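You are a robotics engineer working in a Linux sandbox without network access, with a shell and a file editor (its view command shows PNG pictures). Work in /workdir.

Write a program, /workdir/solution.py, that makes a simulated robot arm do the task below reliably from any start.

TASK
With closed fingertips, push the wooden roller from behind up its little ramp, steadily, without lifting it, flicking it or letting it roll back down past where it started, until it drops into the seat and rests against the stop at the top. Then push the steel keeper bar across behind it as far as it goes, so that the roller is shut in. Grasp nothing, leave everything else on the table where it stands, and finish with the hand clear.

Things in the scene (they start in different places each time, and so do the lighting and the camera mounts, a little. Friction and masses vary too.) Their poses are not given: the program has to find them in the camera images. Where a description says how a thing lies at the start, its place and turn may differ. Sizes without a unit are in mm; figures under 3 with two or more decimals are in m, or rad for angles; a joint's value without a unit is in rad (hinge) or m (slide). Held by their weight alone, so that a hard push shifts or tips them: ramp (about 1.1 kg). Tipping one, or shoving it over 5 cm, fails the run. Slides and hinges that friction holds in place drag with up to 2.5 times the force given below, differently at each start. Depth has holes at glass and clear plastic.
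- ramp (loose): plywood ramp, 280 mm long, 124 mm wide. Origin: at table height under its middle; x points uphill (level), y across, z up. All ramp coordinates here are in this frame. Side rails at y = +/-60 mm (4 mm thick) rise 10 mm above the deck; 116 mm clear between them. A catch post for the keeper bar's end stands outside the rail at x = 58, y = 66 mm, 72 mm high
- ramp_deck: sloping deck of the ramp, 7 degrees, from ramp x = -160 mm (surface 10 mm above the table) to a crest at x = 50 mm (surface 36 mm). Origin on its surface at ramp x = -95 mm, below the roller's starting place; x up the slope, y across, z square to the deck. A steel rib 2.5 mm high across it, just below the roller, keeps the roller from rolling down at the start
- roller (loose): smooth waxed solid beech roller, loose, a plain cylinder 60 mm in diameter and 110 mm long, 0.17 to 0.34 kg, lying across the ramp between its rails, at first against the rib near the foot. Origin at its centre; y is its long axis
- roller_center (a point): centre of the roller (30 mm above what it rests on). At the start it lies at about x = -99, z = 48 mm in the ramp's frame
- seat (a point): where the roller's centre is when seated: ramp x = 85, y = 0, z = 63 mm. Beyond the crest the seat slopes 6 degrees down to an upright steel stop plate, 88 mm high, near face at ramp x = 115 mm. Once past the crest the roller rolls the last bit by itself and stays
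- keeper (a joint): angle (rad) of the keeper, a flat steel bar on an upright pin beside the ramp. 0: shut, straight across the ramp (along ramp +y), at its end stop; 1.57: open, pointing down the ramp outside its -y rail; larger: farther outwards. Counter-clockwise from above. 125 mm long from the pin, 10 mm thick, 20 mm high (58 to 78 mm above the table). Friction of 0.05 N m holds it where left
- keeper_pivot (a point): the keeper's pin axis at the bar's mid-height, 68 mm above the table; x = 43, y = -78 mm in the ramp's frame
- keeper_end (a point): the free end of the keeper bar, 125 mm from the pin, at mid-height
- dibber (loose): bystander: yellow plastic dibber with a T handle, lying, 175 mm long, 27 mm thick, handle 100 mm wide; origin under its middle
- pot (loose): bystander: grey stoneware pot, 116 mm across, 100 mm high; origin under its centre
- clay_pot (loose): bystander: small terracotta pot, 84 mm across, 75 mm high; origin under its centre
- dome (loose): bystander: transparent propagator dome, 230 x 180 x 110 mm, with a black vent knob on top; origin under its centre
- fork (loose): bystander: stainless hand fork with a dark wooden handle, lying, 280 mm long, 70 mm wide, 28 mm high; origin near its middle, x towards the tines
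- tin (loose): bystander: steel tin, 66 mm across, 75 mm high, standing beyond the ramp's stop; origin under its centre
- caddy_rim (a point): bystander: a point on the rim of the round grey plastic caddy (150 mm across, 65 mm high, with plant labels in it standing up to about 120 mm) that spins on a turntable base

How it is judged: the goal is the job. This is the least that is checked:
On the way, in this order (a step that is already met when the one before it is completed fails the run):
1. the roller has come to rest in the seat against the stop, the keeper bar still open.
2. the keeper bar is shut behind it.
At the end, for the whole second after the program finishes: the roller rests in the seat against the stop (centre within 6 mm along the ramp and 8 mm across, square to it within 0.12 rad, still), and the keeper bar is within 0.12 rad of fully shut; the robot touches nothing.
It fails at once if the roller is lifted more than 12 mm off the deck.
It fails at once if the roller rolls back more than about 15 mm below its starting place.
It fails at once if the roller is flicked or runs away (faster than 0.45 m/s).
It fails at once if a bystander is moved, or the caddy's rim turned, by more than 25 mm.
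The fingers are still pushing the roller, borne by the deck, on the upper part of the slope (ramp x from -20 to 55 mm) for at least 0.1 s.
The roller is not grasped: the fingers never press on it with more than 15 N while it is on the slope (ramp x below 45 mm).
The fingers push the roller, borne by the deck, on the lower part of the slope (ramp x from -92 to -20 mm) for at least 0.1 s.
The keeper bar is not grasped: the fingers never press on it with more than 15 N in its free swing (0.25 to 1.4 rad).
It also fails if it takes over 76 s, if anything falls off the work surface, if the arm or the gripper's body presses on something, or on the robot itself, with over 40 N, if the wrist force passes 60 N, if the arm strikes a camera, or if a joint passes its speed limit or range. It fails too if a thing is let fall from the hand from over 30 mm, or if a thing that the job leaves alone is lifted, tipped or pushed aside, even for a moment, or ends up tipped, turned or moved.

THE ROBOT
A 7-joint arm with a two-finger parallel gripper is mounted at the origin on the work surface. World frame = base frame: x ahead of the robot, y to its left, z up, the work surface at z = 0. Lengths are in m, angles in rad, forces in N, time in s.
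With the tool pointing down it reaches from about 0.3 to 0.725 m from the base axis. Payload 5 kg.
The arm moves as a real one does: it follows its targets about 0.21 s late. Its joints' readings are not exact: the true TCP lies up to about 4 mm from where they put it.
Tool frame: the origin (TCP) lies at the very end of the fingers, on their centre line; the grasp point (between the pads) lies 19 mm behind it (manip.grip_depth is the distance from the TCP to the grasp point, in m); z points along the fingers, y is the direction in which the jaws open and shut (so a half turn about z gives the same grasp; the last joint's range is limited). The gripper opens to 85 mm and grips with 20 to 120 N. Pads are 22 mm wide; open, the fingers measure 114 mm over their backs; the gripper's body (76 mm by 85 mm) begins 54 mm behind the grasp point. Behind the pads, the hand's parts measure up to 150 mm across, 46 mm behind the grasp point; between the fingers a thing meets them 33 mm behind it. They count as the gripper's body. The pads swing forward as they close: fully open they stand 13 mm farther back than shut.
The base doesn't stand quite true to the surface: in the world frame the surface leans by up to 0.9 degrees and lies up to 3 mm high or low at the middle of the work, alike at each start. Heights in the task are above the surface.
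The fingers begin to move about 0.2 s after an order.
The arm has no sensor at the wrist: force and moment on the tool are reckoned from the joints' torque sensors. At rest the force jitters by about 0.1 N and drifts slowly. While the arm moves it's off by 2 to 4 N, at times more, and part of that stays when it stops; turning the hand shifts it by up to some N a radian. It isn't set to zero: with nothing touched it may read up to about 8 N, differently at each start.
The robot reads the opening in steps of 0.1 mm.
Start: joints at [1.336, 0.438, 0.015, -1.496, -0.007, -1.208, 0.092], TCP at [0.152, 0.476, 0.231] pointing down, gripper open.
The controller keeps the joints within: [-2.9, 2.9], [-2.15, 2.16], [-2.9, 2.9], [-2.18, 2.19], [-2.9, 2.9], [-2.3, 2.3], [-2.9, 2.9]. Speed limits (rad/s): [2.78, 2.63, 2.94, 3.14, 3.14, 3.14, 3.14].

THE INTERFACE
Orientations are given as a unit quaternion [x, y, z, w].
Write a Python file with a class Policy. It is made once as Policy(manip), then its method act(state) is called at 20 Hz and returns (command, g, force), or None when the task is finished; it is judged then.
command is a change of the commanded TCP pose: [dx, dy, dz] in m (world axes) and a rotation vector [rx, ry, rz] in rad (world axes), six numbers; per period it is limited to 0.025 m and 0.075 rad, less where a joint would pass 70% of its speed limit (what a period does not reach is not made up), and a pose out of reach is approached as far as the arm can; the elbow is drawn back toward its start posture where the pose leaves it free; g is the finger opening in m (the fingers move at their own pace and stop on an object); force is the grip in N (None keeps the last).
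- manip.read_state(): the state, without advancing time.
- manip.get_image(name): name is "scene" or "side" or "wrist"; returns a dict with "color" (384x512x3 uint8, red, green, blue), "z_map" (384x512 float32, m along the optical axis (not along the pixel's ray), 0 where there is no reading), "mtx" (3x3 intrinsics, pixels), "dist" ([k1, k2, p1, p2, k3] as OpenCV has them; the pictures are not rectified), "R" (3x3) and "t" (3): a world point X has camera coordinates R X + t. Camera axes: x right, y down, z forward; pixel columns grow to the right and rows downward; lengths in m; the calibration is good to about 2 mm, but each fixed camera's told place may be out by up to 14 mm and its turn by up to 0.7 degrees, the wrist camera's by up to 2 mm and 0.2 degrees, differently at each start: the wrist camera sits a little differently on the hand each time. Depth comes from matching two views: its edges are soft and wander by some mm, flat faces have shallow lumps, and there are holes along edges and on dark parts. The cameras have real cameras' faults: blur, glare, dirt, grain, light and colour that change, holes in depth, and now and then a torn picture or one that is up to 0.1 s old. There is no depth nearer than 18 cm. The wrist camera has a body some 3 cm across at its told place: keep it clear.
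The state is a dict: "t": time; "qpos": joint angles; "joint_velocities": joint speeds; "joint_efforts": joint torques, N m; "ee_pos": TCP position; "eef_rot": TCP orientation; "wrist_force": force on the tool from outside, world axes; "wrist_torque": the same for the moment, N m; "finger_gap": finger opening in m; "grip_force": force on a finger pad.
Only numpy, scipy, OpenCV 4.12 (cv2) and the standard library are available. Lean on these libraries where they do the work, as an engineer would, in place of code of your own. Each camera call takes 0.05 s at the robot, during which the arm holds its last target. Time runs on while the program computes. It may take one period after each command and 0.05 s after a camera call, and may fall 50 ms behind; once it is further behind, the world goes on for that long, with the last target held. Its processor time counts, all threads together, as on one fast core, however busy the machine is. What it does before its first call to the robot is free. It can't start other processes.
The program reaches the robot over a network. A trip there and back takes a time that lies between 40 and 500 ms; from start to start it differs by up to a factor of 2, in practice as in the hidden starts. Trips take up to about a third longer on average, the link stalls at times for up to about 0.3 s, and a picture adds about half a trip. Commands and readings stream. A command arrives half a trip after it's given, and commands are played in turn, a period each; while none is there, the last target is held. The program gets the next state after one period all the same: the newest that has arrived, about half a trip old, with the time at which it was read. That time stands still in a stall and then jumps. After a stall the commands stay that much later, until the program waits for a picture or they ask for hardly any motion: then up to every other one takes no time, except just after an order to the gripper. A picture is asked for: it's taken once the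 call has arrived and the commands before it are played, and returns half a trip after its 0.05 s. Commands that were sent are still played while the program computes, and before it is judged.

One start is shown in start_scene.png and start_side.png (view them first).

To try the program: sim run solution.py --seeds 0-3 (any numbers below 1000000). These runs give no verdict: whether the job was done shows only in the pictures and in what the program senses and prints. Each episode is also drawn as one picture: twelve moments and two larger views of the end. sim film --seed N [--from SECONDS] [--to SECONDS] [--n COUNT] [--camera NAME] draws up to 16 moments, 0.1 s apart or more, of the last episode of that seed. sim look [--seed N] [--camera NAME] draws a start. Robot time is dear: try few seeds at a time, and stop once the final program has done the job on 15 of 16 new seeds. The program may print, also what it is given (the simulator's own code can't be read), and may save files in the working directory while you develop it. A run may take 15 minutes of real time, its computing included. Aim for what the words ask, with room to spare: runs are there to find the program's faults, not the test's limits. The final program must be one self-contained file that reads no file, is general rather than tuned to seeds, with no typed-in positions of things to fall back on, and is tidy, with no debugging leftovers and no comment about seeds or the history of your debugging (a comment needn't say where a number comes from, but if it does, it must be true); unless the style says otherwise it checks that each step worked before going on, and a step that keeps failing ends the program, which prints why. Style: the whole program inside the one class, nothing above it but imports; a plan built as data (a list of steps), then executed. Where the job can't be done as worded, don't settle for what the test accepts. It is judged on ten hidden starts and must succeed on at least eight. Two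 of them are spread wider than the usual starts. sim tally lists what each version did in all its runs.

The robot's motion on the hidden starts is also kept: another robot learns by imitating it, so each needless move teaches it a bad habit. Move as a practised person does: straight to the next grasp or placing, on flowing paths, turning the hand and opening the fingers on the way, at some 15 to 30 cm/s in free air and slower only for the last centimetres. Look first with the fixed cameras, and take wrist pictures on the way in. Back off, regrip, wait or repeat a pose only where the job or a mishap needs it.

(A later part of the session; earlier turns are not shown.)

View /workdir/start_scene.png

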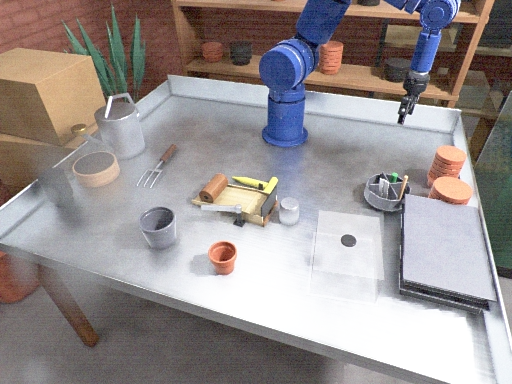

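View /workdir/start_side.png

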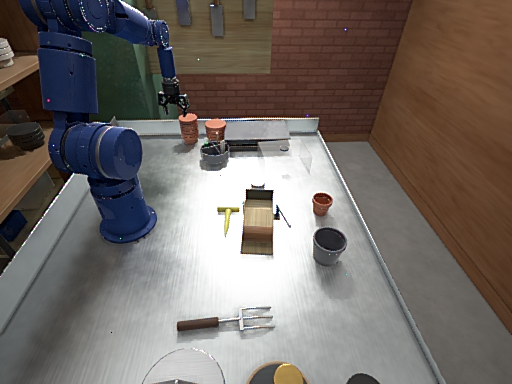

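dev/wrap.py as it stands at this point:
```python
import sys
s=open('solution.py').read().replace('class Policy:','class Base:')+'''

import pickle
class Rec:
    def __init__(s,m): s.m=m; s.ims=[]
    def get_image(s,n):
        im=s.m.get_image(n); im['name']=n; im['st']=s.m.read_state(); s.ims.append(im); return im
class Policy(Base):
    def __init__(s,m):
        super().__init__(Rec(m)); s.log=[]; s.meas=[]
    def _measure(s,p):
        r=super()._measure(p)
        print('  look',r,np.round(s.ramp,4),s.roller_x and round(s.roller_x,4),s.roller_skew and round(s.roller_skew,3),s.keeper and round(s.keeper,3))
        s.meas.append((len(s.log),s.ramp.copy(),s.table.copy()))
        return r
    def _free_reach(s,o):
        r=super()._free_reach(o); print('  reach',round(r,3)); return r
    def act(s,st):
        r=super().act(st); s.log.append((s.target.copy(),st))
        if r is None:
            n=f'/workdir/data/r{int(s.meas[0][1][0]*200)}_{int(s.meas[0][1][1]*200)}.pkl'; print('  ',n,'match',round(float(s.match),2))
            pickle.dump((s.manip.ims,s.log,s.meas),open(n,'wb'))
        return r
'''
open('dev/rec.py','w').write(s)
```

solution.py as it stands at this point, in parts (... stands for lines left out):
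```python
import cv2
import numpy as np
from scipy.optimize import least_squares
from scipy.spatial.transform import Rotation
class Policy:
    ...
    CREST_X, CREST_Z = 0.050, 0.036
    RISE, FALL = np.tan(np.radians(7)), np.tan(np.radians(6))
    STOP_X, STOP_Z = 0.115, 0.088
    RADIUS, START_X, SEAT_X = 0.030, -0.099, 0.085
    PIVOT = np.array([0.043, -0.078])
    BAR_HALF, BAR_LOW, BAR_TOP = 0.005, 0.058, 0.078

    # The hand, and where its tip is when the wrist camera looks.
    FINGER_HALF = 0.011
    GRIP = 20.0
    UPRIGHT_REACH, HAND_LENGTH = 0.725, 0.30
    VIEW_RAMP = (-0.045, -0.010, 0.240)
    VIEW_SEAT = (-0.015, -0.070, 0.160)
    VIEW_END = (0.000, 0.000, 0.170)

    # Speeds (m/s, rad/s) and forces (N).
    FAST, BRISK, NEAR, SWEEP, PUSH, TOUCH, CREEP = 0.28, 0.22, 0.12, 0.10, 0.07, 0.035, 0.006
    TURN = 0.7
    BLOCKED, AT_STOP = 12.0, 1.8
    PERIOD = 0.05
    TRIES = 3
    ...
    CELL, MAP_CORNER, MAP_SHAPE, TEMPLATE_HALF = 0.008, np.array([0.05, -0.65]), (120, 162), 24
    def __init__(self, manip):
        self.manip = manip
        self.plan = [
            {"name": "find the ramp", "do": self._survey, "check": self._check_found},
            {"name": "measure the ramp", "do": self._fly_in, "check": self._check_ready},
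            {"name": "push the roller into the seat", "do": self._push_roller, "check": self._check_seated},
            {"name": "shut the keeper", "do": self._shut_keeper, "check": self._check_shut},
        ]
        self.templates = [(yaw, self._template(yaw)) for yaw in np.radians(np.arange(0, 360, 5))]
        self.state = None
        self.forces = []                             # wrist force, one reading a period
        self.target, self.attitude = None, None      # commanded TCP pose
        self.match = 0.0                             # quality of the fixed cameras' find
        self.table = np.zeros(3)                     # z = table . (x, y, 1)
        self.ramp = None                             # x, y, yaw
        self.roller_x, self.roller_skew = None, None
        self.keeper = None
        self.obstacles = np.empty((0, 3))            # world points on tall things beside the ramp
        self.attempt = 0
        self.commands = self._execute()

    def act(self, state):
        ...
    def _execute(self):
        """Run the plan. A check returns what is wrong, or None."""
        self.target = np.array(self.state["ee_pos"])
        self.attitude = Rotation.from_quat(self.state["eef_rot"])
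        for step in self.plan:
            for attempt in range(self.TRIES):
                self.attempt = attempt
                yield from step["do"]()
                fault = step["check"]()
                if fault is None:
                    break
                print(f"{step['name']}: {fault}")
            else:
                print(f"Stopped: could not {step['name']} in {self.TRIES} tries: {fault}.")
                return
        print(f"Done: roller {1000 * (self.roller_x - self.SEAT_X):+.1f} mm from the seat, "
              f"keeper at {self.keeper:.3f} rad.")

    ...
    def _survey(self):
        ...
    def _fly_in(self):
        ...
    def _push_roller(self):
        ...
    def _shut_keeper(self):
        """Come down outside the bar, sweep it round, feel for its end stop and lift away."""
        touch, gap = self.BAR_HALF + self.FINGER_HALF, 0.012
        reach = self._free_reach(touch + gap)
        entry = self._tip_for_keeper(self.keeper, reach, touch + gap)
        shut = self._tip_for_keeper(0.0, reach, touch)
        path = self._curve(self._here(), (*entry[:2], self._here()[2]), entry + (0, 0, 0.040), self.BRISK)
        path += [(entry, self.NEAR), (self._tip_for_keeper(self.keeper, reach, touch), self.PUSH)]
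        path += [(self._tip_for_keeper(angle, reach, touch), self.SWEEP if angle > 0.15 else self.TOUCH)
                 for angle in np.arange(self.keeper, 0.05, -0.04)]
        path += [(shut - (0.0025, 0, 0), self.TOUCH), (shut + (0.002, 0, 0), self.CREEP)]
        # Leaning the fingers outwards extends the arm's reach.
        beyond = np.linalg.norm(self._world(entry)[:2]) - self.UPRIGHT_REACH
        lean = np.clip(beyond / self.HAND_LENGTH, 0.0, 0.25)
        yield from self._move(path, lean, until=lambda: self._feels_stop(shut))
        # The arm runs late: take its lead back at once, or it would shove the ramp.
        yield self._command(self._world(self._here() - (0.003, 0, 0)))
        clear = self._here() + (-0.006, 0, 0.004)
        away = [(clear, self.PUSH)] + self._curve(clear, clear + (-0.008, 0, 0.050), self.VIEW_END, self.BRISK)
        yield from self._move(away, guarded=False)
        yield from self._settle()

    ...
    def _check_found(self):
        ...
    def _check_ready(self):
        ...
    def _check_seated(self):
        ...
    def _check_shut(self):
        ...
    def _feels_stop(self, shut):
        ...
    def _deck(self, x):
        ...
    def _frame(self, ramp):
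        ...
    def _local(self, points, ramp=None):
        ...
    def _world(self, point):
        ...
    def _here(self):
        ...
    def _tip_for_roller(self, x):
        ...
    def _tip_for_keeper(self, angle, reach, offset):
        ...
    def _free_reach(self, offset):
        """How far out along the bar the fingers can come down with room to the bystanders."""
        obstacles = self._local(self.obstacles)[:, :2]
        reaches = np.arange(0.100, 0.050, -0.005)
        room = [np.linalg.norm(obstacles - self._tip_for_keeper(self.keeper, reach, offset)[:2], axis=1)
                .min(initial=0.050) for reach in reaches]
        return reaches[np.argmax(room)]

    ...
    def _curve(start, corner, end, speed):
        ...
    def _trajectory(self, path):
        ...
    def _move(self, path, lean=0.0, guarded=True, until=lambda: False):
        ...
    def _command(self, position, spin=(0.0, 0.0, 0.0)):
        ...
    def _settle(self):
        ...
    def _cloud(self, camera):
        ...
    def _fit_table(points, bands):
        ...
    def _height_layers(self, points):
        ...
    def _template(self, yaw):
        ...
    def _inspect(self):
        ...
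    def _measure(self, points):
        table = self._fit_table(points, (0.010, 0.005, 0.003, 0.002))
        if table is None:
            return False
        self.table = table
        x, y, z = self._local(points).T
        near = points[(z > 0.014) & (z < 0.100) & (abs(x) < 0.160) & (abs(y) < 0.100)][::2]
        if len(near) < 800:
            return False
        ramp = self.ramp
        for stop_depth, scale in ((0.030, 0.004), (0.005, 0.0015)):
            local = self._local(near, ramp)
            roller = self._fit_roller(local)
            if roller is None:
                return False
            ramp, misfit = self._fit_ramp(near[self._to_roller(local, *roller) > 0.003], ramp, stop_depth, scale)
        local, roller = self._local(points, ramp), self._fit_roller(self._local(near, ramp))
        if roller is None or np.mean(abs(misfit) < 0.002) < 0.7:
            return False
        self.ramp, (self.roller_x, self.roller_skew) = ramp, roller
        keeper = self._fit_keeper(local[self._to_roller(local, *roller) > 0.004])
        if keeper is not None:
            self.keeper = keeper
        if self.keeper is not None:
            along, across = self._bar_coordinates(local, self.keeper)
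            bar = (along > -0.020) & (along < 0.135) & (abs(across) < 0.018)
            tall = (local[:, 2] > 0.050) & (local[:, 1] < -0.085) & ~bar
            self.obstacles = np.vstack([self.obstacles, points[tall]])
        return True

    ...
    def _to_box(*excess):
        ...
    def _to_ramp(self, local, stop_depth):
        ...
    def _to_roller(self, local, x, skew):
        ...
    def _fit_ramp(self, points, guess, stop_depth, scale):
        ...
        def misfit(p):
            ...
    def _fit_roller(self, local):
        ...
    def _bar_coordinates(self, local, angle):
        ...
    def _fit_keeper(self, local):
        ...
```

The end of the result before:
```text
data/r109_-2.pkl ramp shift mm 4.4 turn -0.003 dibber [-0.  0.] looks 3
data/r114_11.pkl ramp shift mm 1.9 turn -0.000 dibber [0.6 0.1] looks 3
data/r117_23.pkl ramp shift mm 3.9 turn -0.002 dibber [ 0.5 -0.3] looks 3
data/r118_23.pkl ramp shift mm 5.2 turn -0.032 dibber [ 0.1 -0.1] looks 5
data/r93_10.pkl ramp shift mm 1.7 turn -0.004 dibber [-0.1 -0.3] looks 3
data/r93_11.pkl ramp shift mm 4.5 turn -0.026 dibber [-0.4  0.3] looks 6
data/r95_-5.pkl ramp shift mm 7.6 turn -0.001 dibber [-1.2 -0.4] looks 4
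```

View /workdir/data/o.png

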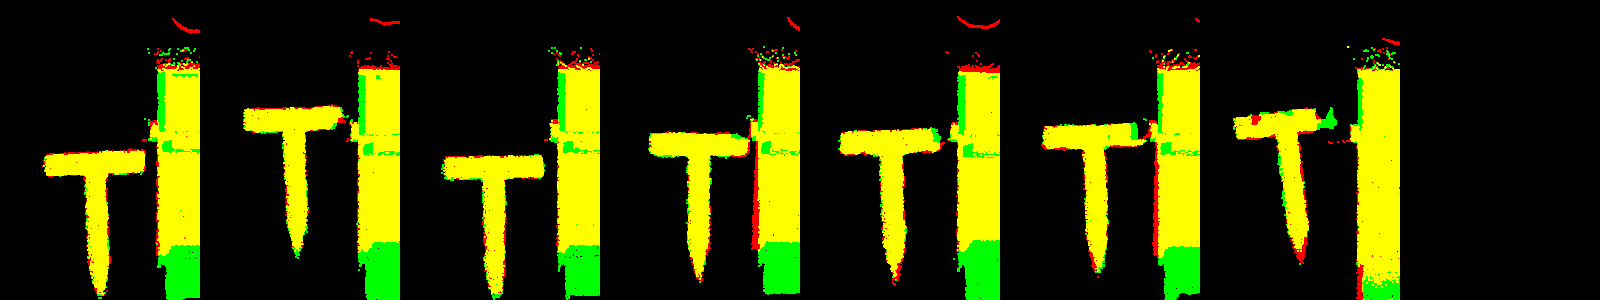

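```bash
cd /workdir; python3 - <<'E'
s=open('solution.py').read()
def rep(a,b):
    global s
    assert s.count(a)==1,a
    s=s.replace(a,b)
rep("        shut = self._tip_for_keeper(0.0, reach, touch)\n","""        # The sweep spirals inwards: fingers slipping outwards along the bar would twist the ramp.
        angles = np.arange(self.keeper, 0.05, -0.04)
        last_reach = min(reach, 0.078)
        reaches = np.linspace(reach, last_reach, len(angles))
        shut = self._tip_for_keeper(0.0, last_reach, touch)
""")
rep("""(angle, reach, touch), self.SWEEP if angle > 0.15 else self.TOUCH)
                 for angle in np.arange(self.keeper, 0.05, -0.04)]""","""(angle, along, touch), self.SWEEP if angle > 0.18 else self.TOUCH)
                 for angle, along in zip(angles, reaches)]""")
rep("np.arange(0.100, 0.050, -0.005)","np.linspace(0.105, 0.060, 10)")
rep("np.arange(self.keeper, 0.05, -0.04)","np.arange(self.keeper, 0.06, -0.04)")
open('solution.py','w').write(s)
E
python3 dev/wrap.py; sim run dev/rec.py --seeds 2,7 || true
```

```text
seed 2: ran (15.68 s, 0.24 s of it while the program computed)
  peaks (forces smoothed over 0.04 s; joint_speed as a share of its limit): {'wrist_N': 5.94, 'joint_speed': 0.25}
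  printed:
      look True [0.4683 0.0565 1.2529] -0.0995 -0.004 1.674
      look True [0.4683 0.0558 1.2479] 0.0849 0.005 1.677
      reach 0.105
      look True [0.4678 0.0577 1.2646] 0.0846 -0.006 -0.008
    Done: roller -0.4 mm from the seat, keeper at -0.008 rad.
       /workdir/data/r93_11.pkl match 0.63
seed 7: ran (15.82 s, 0.3 s of it while the program computed)
  peaks (forces smoothed over 0.04 s; joint_speed as a share of its limit): {'wrist_N': 4.67, 'joint_speed': 0.24}
  printed:
      look True [0.5939 0.1173 1.3694] -0.0987 -0.003 1.856
      look True [0.5947 0.1165 1.3597] 0.085 0.009 1.868
      reach 0.105
      look True [0.5927 0.1198 1.3584] 0.0847 -0.011 -0.004
    Done: roller -0.3 mm from the seat, keeper at -0.004 rad.
       /workdir/data/r118_23.pkl match 0.71
seed 2 drawn, picture: /workdir/pics/film_24_2.png
seed 7 drawn, picture: /workdir/pics/film_24_7.png
2 run
```

```bash
cd /workdir; python3 - <<'E'
s=open('solution.py').read()
def rep(a,b):
    global s
    assert s.count(a)==1,a
    s=s.replace(a,b)
rep("        self.roller_x, self.roller_skew = None, None\n","        self.first_ramp = None                       # as first measured by the wrist camera\n        self.roller_x, self.roller_skew = None, None\n")
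rep("        self.ramp, (self.roller_x, self.roller_skew) = ramp, roller\n","        self.ramp, (self.roller_x, self.roller_skew) = ramp, roller\n        if self.first_ramp is None:\n            self.first_ramp = ramp\n")
rep('''        print(f"Done: roller {1000 * (self.roller_x - self.SEAT_X):+.1f} mm from the seat, "
              f"keeper at {self.keeper:.3f} rad.")''','''        moved = self.ramp - self.first_ramp
        print(f"Done: roller {1000 * (self.roller_x - self.SEAT_X):+.1f} mm from the seat, "
              f"keeper at {self.keeper:.3f} rad, "
              f"ramp moved {1000 * np.hypot(*moved[:2]):.1f} mm and {moved[2]:+.3f} rad.")''')
rep("-0.070, 0.160)","-0.070, 0.160)")
open('solution.py','w').write(s)
E
sed -n 1,200p solution.py; sim run solution.py --seeds 100-107
```

```text
import cv2
import numpy as np
from scipy.optimize import least_squares
from scipy.spatial.transform import Rotation


class Policy:
    """Push the roller up its ramp into the seat, then push the keeper bar shut behind it.

    The fixed cameras find the ramp roughly and the wrist camera measures it on the way in.
    The hand is shut and points down, tool x uphill. Paths are given in the ramp's frame.
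    """

    # The ramp and what is on it (m, rad; ramp frame).
    CREST_X, CREST_Z = 0.050, 0.036
    RISE, FALL = np.tan(np.radians(7)), np.tan(np.radians(6))
    STOP_X, STOP_Z = 0.115, 0.088
    RADIUS, START_X, SEAT_X = 0.030, -0.099, 0.085
    PIVOT = np.array([0.043, -0.078])
    BAR_HALF, BAR_LOW, BAR_TOP = 0.005, 0.058, 0.078

    # The hand, and where its tip is when the wrist camera looks.
    FINGER_HALF = 0.011
    GRIP = 20.0
    UPRIGHT_REACH, HAND_LENGTH = 0.725, 0.30
    VIEW_RAMP = (-0.045, -0.010, 0.240)
    VIEW_SEAT = (-0.015, -0.070, 0.160)
    VIEW_END = (0.000, 0.000, 0.170)

    # Speeds (m/s, rad/s) and forces (N).
    FAST, BRISK, NEAR, SWEEP, PUSH, TOUCH, CREEP = 0.28, 0.22, 0.12, 0.10, 0.07, 0.035, 0.006
    TURN = 0.7
    BLOCKED, AT_STOP = 12.0, 1.8

    PERIOD = 0.05
    TRIES = 3

    # Height map for the fixed cameras.
    CELL, MAP_CORNER, MAP_SHAPE, TEMPLATE_HALF = 0.008, np.array([0.05, -0.65]), (120, 162), 24

    def __init__(self, manip):
        self.manip = manip
        self.plan = [
            {"name": "find the ramp", "do": self._survey, "check": self._check_found},
            {"name": "measure the ramp", "do": self._fly_in, "check": self._check_ready},
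            {"name": "push the roller into the seat", "do": self._push_roller, "check": self._check_seated},
            {"name": "shut the keeper", "do": self._shut_keeper, "check": self._check_shut},
        ]
        self.templates = [(yaw, self._template(yaw)) for yaw in np.radians(np.arange(0, 360, 5))]
        self.state = None
        self.forces = []                             # wrist force, one reading a period
        self.target, self.attitude = None, None      # commanded TCP pose
        self.match = 0.0                             # quality of the fixed cameras' find
        self.table = np.zeros(3)                     # z = table . (x, y, 1)
        self.ramp = None                             # x, y, yaw
        self.first_ramp = None                       # as first measured by the wrist camera
        self.roller_x, self.roller_skew = None, None
        self.keeper = None
        self.obstacles = np.empty((0, 3))            # world points on tall things beside the ramp
        self.attempt = 0
        self.commands = self._execute()

    def act(self, state):
        self.state = state
        self.forces.append(np.array(state["wrist_force"]))
        motion = next(self.commands, None)
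        return None if motion is None else (motion, 0.0, self.GRIP)

    def _execute(self):
        """Run the plan. A check returns what is wrong, or None."""
        self.target = np.array(self.state["ee_pos"])
        self.attitude = Rotation.from_quat(self.state["eef_rot"])
        for step in self.plan:
            for attempt in range(self.TRIES):
                self.attempt = attempt
                yield from step["do"]()
                fault = step["check"]()
                if fault is None:
                    break
                print(f"{step['name']}: {fault}")
            else:
                print(f"Stopped: could not {step['name']} in {self.TRIES} tries: {fault}.")
                return
        moved = self.ramp - self.first_ramp
        print(f"Done: roller {1000 * (self.roller_x - self.SEAT_X):+.1f} mm from the seat, "
              f"keeper at {self.keeper:.3f} rad, "
              f"ramp moved {1000 * np.hypot(*moved[:2]):.1f} mm and {moved[2]:+.3f} rad.")

    # ------------------------------------------------------------------ steps

    def _survey(self):
        """Match the ramp's outline against the fixed cameras' height maps."""
        layers = sum(self._height_layers(self._cloud(name)) for name in ("scene", "side"))
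        self.match = -np.inf
        for yaw, template in self.templates:
            _, score, _, (col, row) = cv2.minMaxLoc(cv2.matchTemplate(layers, template, cv2.TM_CCORR))
            score /= 2 * template.max(axis=2).sum()
            if score > self.match:
                place = self.MAP_CORNER + (np.array([row, col]) + self.TEMPLATE_HALF) * self.CELL
                self.match, self.ramp = score, np.r_[place, yaw]
        yield from ()

    def _fly_in(self):
        """Go over the ramp; a further try looks from a little aside, where the glare differs."""
        view = self.VIEW_RAMP + self.attempt * np.array([0.0, -0.030, 0.015])
        yield from self._move([(view, self.FAST)], guarded=False)
        yield from self._settle()

    def _push_roller(self):
        """Come down behind the roller, push it past the crest and rise towards the keeper."""
        entry = self._tip_for_roller(self.roller_x - 0.014)
        above = entry + (0, 0, 0.050)
        descent = self._curve(self._here(), (entry[0], 0, self._here()[2] - 0.050), above, self.BRISK)
        descent += [(entry, self.NEAR)]
        if self.roller_x < self.CREST_X:
            push = [(self._tip_for_roller(self.roller_x + 0.006), self.TOUCH),
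                    (self._tip_for_roller(self.CREST_X + 0.006), self.PUSH),
                    (self._tip_for_roller(self.CREST_X + 0.018), self.PUSH)]
        else:
            push = [(self._tip_for_roller(self.SEAT_X), self.TOUCH)]
        top = push[-1][0] + (-0.006, 0, 0.025)
        rise = [(top, self.NEAR)] + self._curve(top, top + (-0.012, 0, 0.060), self.VIEW_SEAT, self.BRISK)
        if not (yield from self._move(descent + push + rise)):
            # Blocked. On the slope, go back the same way so that the roller is let down onto its rib.
            x, _, z = self._local(self.state["ee_pos"])
            back = [(entry, self.TOUCH)] if x > entry[0] + 0.010 and z < self.BAR_TOP else []
            start = entry if back else self._here()
            yield from self._move(back + [((*start[:2], 0.130), self.NEAR), (self.VIEW_RAMP, self.BRISK)],
                                  guarded=False)
        yield from self._settle()

    def _shut_keeper(self):
        """Come down outside the bar, sweep it round, feel for its end stop and lift away."""
        touch, gap = self.BAR_HALF + self.FINGER_HALF, 0.012
        reach = self._free_reach(touch + gap)
        entry = self._tip_for_keeper(self.keeper, reach, touch + gap)
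        # The sweep spirals inwards: fingers slipping outwards along the bar would twist the ramp.
        angles = np.arange(self.keeper, 0.06, -0.04)
        last_reach = min(reach, 0.078)
        reaches = np.linspace(reach, last_reach, len(angles))
        shut = self._tip_for_keeper(0.0, last_reach, touch)
        path = self._curve(self._here(), (*entry[:2], self._here()[2]), entry + (0, 0, 0.040), self.BRISK)
        path += [(entry, self.NEAR), (self._tip_for_keeper(self.keeper, reach, touch), self.PUSH)]
        path += [(self._tip_for_keeper(angle, along, touch), self.SWEEP if angle > 0.18 else self.TOUCH)
                 for angle, along in zip(angles, reaches)]
        path += [(shut - (0.0025, 0, 0), self.TOUCH), (shut + (0.002, 0, 0), self.CREEP)]
        # Leaning the fingers outwards extends the arm's reach.
        beyond = np.linalg.norm(self._world(entry)[:2]) - self.UPRIGHT_REACH
        lean = np.clip(beyond / self.HAND_LENGTH, 0.0, 0.25)
        yield from self._move(path, lean, until=lambda: self._feels_stop(shut))
        # The arm runs late: take its lead back at once, or it would shove the ramp.
        yield self._command(self._world(self._here() - (0.003, 0, 0)))
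        clear = self._here() + (-0.006, 0, 0.004)
        away = [(clear, self.PUSH)] + self._curve(clear, clear + (-0.008, 0, 0.050), self.VIEW_END, self.BRISK)
        yield from self._move(away, guarded=False)
        yield from self._settle()

    # ----------------------------------------------------------------- checks

    def _check_found(self):
        return None if self.match > 0.35 else "nothing like the ramp is in the fixed cameras' view"

    def _check_ready(self):
        if not self._inspect():
            return "the wrist camera does not make out the ramp and roller"
        if self.keeper is None:
            return "the keeper bar is not to be seen"
        if self.keeper < 1.3:
            return "the keeper bar is in the roller's way"
        if self.state["finger_gap"] > 0.003:
            return "the fingers are not shut"
        return None

    def _check_seated(self):
        if not self._inspect():
            return "the wrist camera does not make out the ramp and roller"
        if abs(self.roller_x - self.SEAT_X) > 0.005 or abs(self.roller_skew) > 0.08:
            return f"the roller lies at x = {1000 * self.roller_x:.0f} mm, {self.roller_skew:.2f} rad askew"
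        return None

    def _check_shut(self):
        fault = self._check_seated()
        if fault is None and self.keeper > 0.035:
            return f"the keeper stands at {self.keeper:.2f} rad"
        return fault

    def _feels_stop(self, shut):
        """Whether the tip is about where the bar is shut and the push has just risen."""
        push = -np.array(self.forces[-10:]) @ self._frame(self.ramp)[0][:, 0]
        there = self._local(self.state["ee_pos"])[0] > shut[0] - 0.003
        return there and push[-2:].mean() - np.median(push[:-3]) > self.AT_STOP

    # --------------------------------------------------------------- geometry

    def _deck(self, x):
        return self.CREST_Z + (x - self.CREST_X) * np.where(x < self.CREST_X, self.RISE, -self.FALL)

    def _frame(self, ramp):
        """Axes (as columns) and origin of a ramp at (x, y, yaw) on the table."""
        x, y, yaw = ramp
seed 100: ran (15.19 s, 0.17 s of it while the program computed)
  peaks (forces smoothed over 0.04 s; joint_speed as a share of its limit): {'wrist_N': 3.97, 'joint_speed': 0.24}
  printed:
    Done: roller -0.3 mm from the seat, keeper at -0.008 rad, ramp moved 2.0 mm and -0.001 rad.
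seed 101: ran (16.4 s, 0.15 s of it while the program computed)
  peaks (forces smoothed over 0.04 s; joint_speed as a share of its limit): {'wrist_N': 3.57, 'joint_speed': 0.36}
  printed:
    Done: roller -0.4 mm from the seat, keeper at -0.006 rad, ramp moved 1.9 mm and +0.004 rad.
seed 102: ran (16.02 s, 0.17 s of it while the program computed)
  peaks (forces smoothed over 0.04 s; joint_speed as a share of its limit): {'wrist_N': 4.12, 'joint_speed': 0.24}
  printed:
    Done: roller -0.6 mm from the seat, keeper at -0.001 rad, ramp moved 3.6 mm and +0.008 rad.
seed 103: ran (15.88 s, 0.17 s of it while the program computed)
  peaks (forces smoothed over 0.04 s; joint_speed as a share of its limit): {'wrist_N': 2.97, 'joint_speed': 0.4}
  printed:
    Done: roller -0.4 mm from the seat, keeper at -0.004 rad, ramp moved 2.3 mm and +0.011 rad.
seed 104: ran (15.77 s, 0.15 s of it while the program computed)
  peaks (forces smoothed over 0.04 s; joint_speed as a share of its limit): {'wrist_N': 3.7, 'joint_speed': 0.26}
  printed:
    Done: roller -0.2 mm from the seat, keeper at -0.011 rad, ramp moved 0.7 mm and +0.011 rad.
seed 105: ran (15.92 s, 0.13 s of it while the program computed)
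  peaks (forces smoothed over 0.04 s; joint_speed as a share of its limit): {'wrist_N': 3.24, 'joint_speed': 0.33}
  printed:
    Done: roller -0.5 mm from the seat, keeper at -0.005 rad, ramp moved 3.4 mm and +0.006 rad.
seed 106: ran (15.92 s, 0.16 s of it while the program computed)
  peaks (forces smoothed over 0.04 s; joint_speed as a share of its limit): {'wrist_N': 4.34, 'joint_speed': 0.29}
  printed:
    Done: roller -0.4 mm from the seat, keeper at -0.004 rad, ramp moved 1.9 mm and +0.005 rad.
seed 107: ran (16.12 s, 0.15 s of it while the program computed)
  peaks (forces smoothed over 0.04 s; joint_speed as a share of its limit): {'wrist_N': 4.28, 'joint_speed': 0.39}
  printed:
    Done: roller -0.6 mm from the seat, keeper at 0.001 rad, ramp moved 2.4 mm and +0.004 rad.
seed 100 drawn, picture: /workdir/pics/film_32_100.png
seed 101 drawn, picture: /workdir/pics/film_32_101.png
seed 102 drawn, picture: /workdir/pics/film_32_102.png
seed 103 drawn, picture: /workdir/pics/film_32_103.png
seed 104 drawn, picture: /workdir/pics/film_32_104.png
seed 105 drawn, picture: /workdir/pics/film_32_105.png
seed 106 drawn, picture: /workdir/pics/film_32_106.png
seed 107 drawn, picture: /workdir/pics/film_32_107.png
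8 run
```

```bash
cd /workdir; sim run solution.py --seeds 108-115 | grep -v -e printed -e drawn; python3 - <<'E'
import cv2,glob,numpy as np
for h,rg in enumerate((range(100,108),range(108,116))):
    T=[]
    for s in rg:
        a=cv2.imread(sorted(glob.glob(f'pics/film_*_{s}.png'))[-1])
        z=lambda t:cv2.resize(t[70:205,40:290],(400,216),interpolation=cv2.INTER_CUBIC)
        t=np.hstack([np.vstack([z(a[:225,:300]),z(a[450:675,900:1200])]),a[675:675+432,20:580]])
        cv2.putText(t,str(s),(5,25),0,.8,(0,0,255),2);T.append(t)
    cv2.imwrite(f'data/e{h}.png',np.vstack([np.hstack(T[i:i+2]) for i in range(0,8,2)]))
E
sim tally
```

View /workdir/data/e0.png

View /workdir/data/e1.png

```text
seed 108: ran (15.72 s, 0.17 s of it while the program computed)
  peaks (forces smoothed over 0.04 s; joint_speed as a share of its limit): {'wrist_N': 4.17, 'joint_speed': 0.33}
    Done: roller -0.4 mm from the seat, keeper at -0.006 rad, ramp moved 1.5 mm and +0.002 rad.
seed 109: ran (15.39 s, 0.17 s of it while the program computed)
  peaks (forces smoothed over 0.04 s; joint_speed as a share of its limit): {'wrist_N': 5.0, 'joint_speed': 0.29}
    Done: roller -0.7 mm from the seat, keeper at -0.001 rad, ramp moved 3.5 mm and +0.003 rad.
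seed 110: ran (15.35 s, 0.17 s of it while the program computed)
  peaks (forces smoothed over 0.04 s; joint_speed as a share of its limit): {'wrist_N': 3.26, 'joint_speed': 0.34}
    Done: roller -0.2 mm from the seat, keeper at -0.012 rad, ramp moved 1.3 mm and +0.012 rad.
seed 111: ran (16.27 s, 0.17 s of it while the program computed)
  peaks (forces smoothed over 0.04 s; joint_speed as a share of its limit): {'wrist_N': 3.2, 'joint_speed': 0.39}
    Done: roller -0.1 mm from the seat, keeper at -0.007 rad, ramp moved 2.4 mm and +0.007 rad.
seed 112: ran (15.67 s, 0.15 s of it while the program computed)
  peaks (forces smoothed over 0.04 s; joint_speed as a share of its limit): {'wrist_N': 3.78, 'joint_speed': 0.24}
    Done: roller -0.2 mm from the seat, keeper at -0.005 rad, ramp moved 2.4 mm and +0.010 rad.
seed 113: ran (16.03 s, 0.16 s of it while the program computed)
  peaks (forces smoothed over 0.04 s; joint_speed as a share of its limit): {'wrist_N': 4.63, 'joint_speed': 0.36}
    Done: roller -0.6 mm from the seat, keeper at -0.003 rad, ramp moved 5.0 mm and +0.003 rad.
seed 114: ran (15.92 s, 0.15 s of it while the program computed)
  peaks (forces smoothed over 0.04 s; joint_speed as a share of its limit): {'wrist_N': 2.97, 'joint_speed': 0.39}
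    Done: roller -0.4 mm from the seat, keeper at -0.007 rad, ramp moved 6.9 mm and -0.047 rad.
seed 115: ran (15.05 s, 0.17 s of it while the program computed)
  peaks (forces smoothed over 0.04 s; joint_speed as a share of its limit): {'wrist_N': 3.26, 'joint_speed': 0.4}
    Done: roller -0.8 mm from the seat, keeper at 0.003 rad, ramp moved 7.2 mm and -0.022 rad.
8 run
version 1, dev/cap.py: 8 runs, on seeds 0-7; peak wrist force 0 N, highest fall 0 mm, largest shift of a thing to be left alone 0 mm
version 2, dev/cap2.py: 4 runs, on seeds 0-3; peak wrist force 1 N, highest fall 0 mm, largest shift of a thing to be left alone 0 mm
version 3, dev/rec.py: 2 runs, on seeds 0-1; peak wrist force 2 N, highest fall 0 mm, largest shift of a thing to be left alone 0 mm
version 4, dev/rec.py: 2 runs, on seeds 1-2; peak wrist force 7 N, highest fall 0 mm, largest shift of a thing to be left alone 0 mm
version 5, dev/rec.py: 4 runs, on seeds 2-5; peak wrist force 6 N, highest fall 0 mm, largest shift of a thing to be left alone 0 mm
version 6, dev/exp.py: 1 runs, on seeds 2; peak wrist force 4 N, highest fall 0 mm, largest shift of a thing to be left alone 0 mm
version 7, dev/exp.py: 1 runs, on seeds 7; peak wrist force 5 N, highest fall 0 mm, largest shift of a thing to be left alone 0 mm
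version 8, dev/rec.py: 2 runs, on seeds 2,7; peak wrist force 6 N, highest fall 0 mm, largest shift of a thing to be left alone 0 mm
version 9, solution.py as it stands: 16 runs, on seeds 100-115; peak wrist force 5 N, highest fall 0 mm, largest shift of a thing to be left alone 0 mm
```

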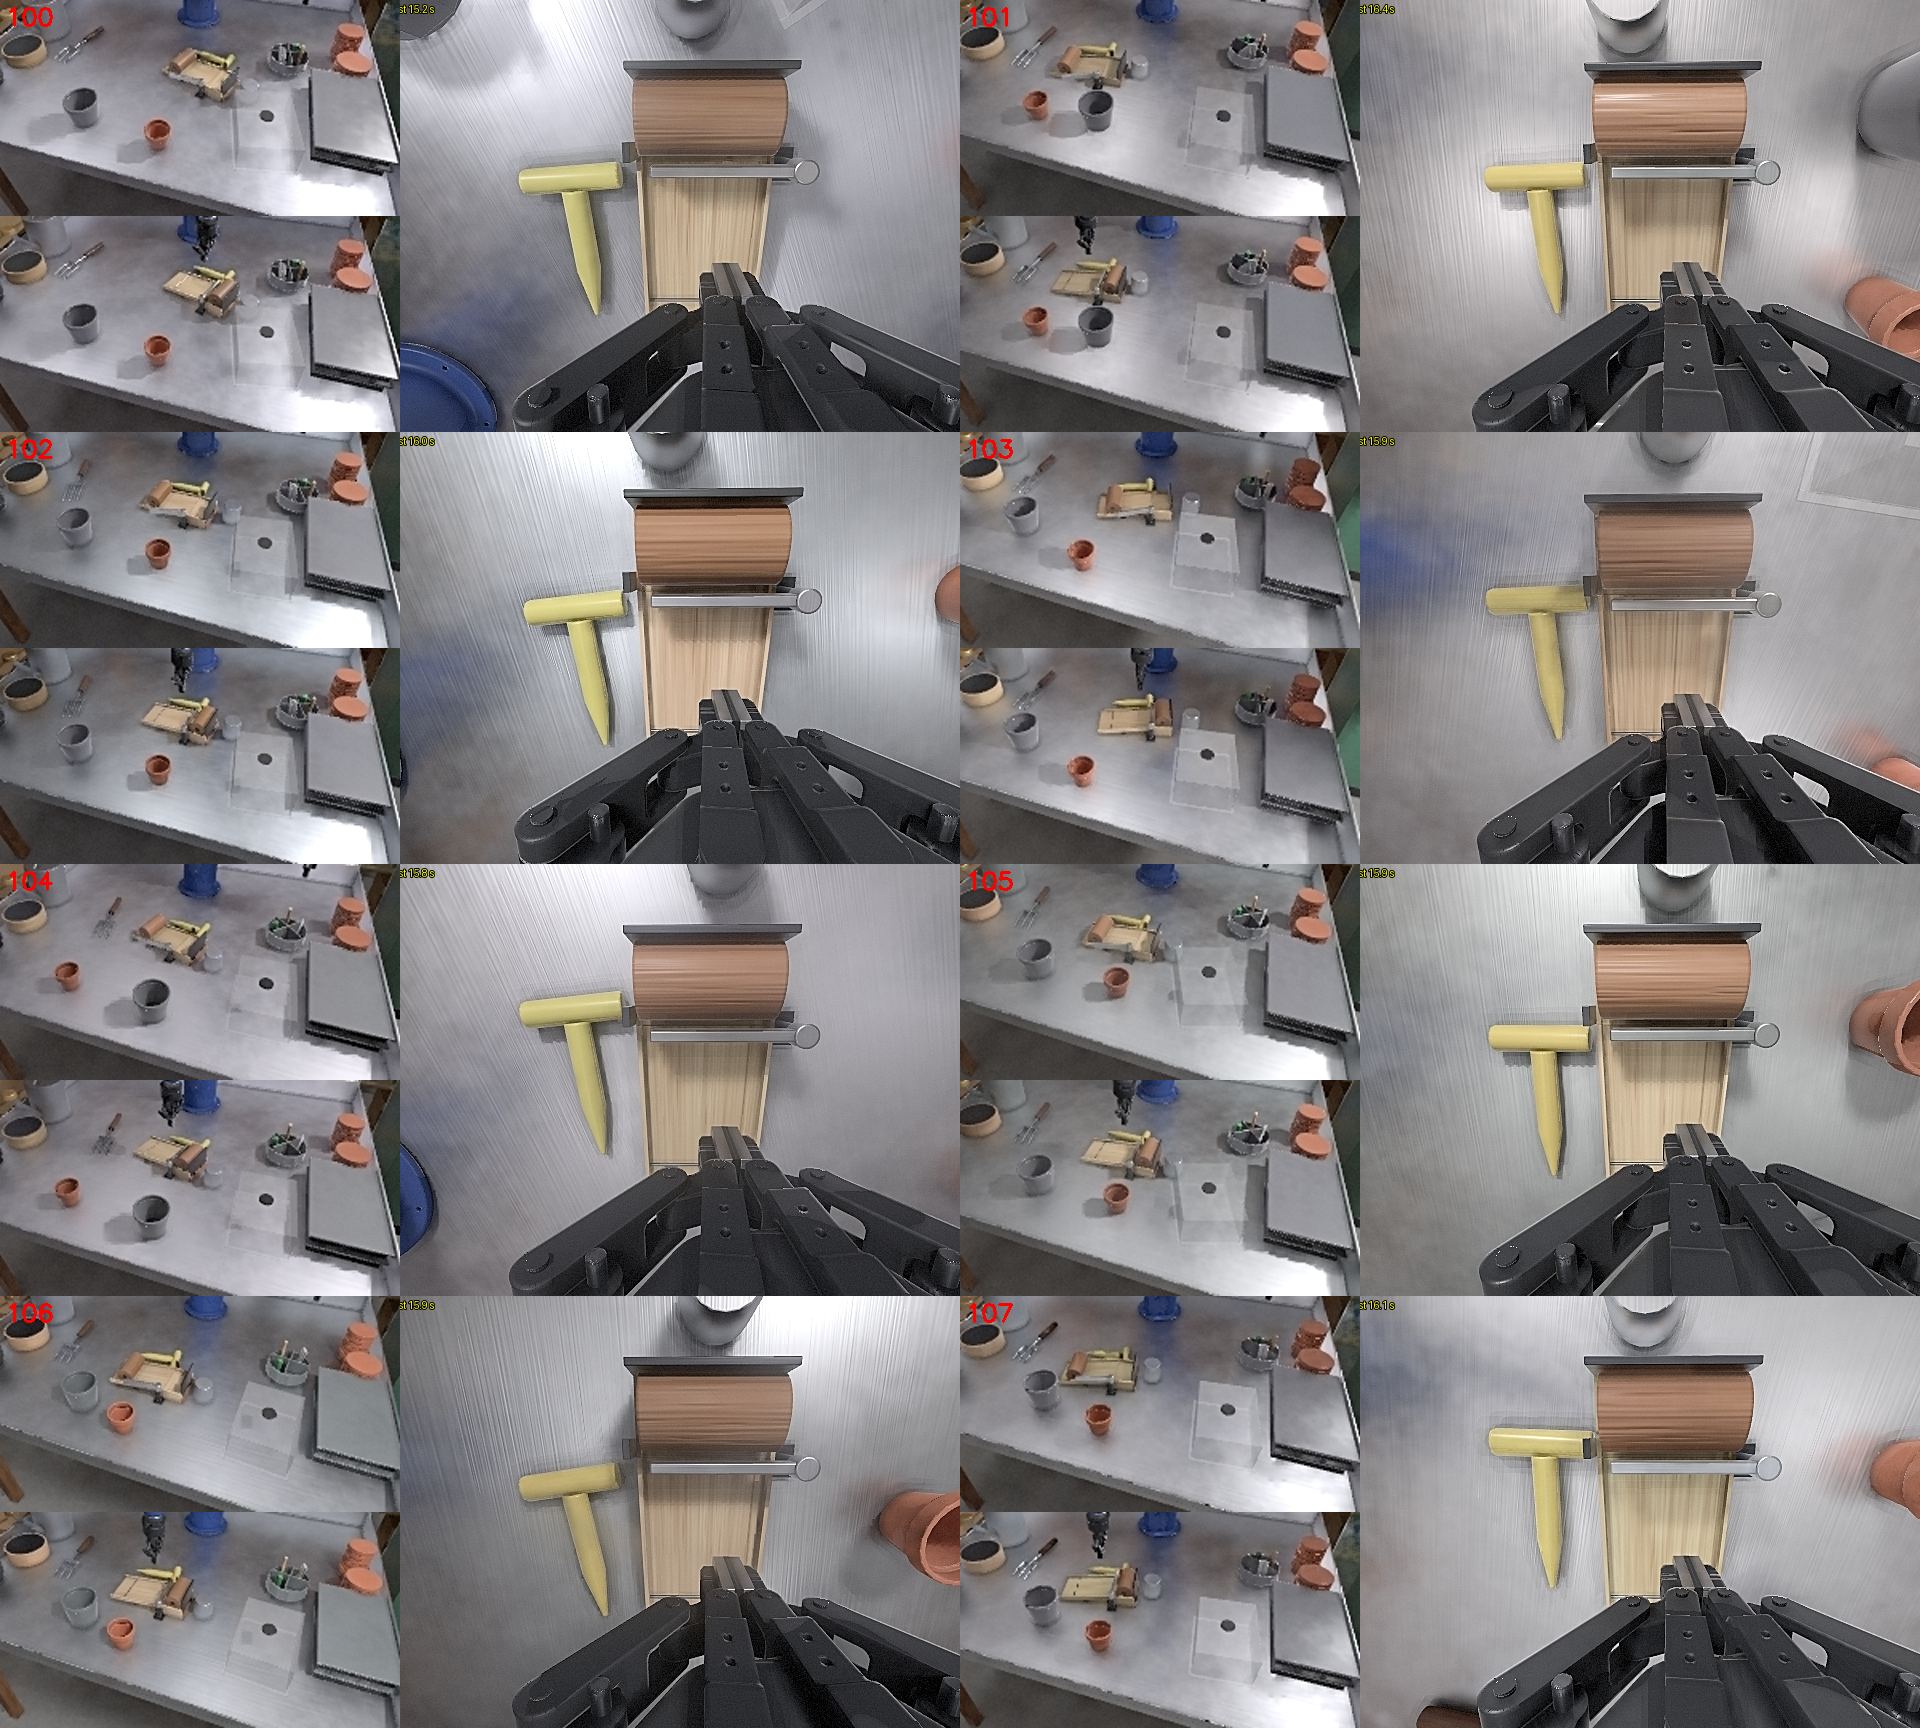

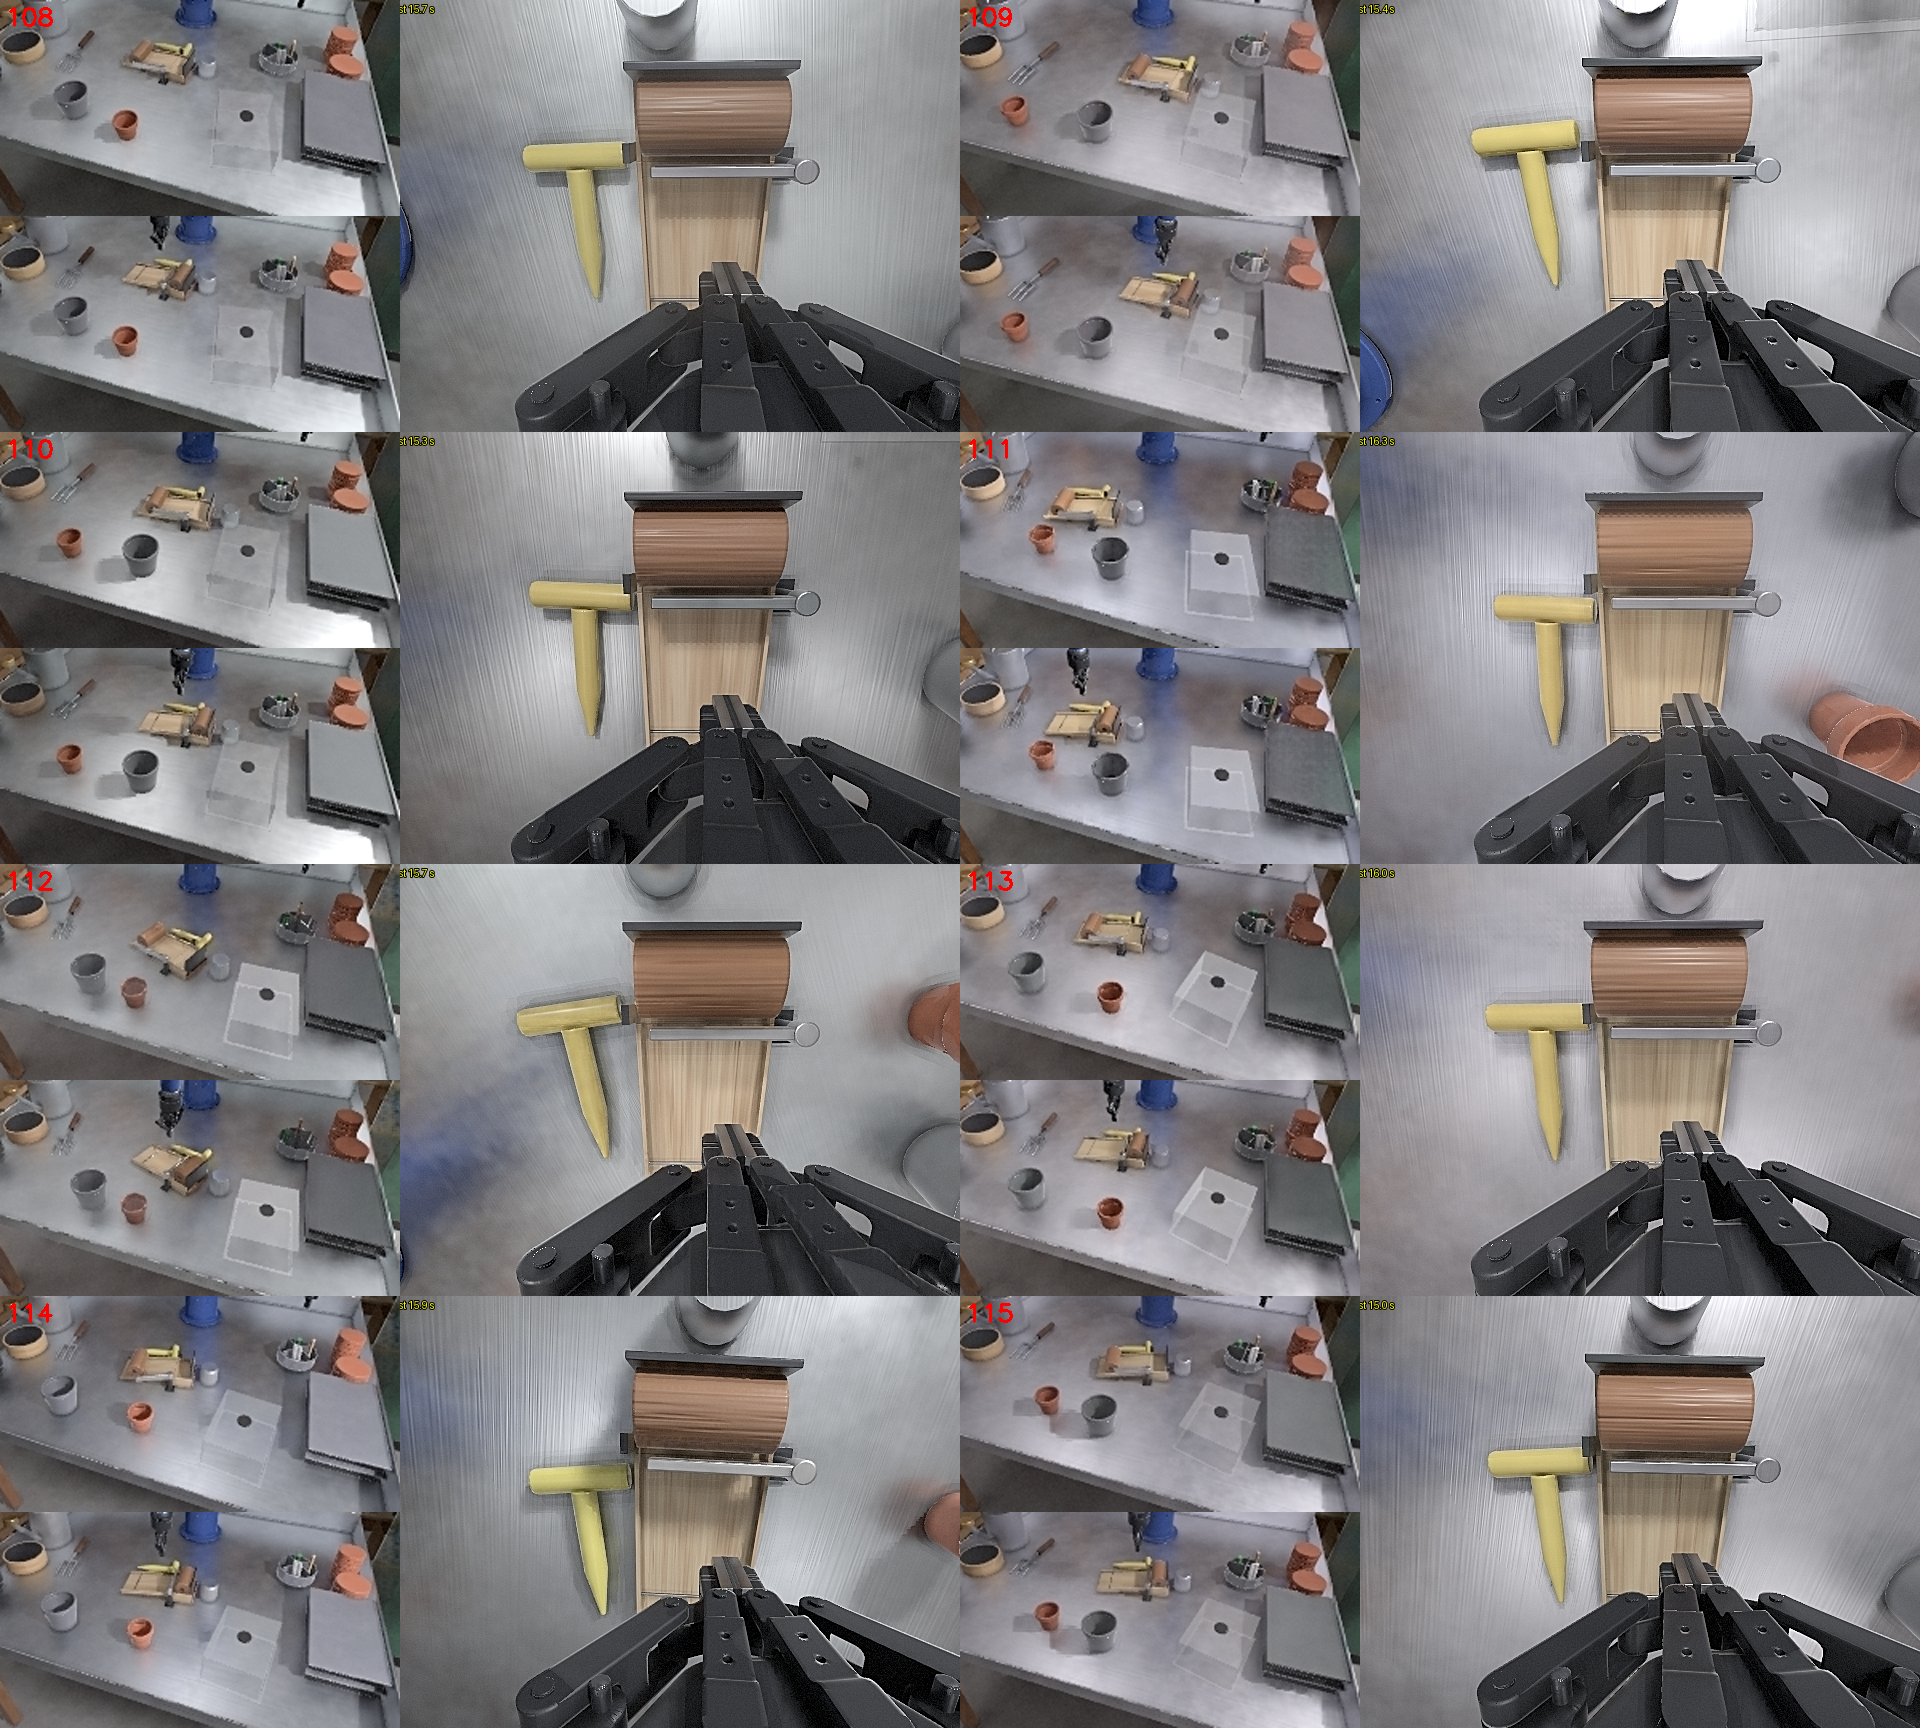

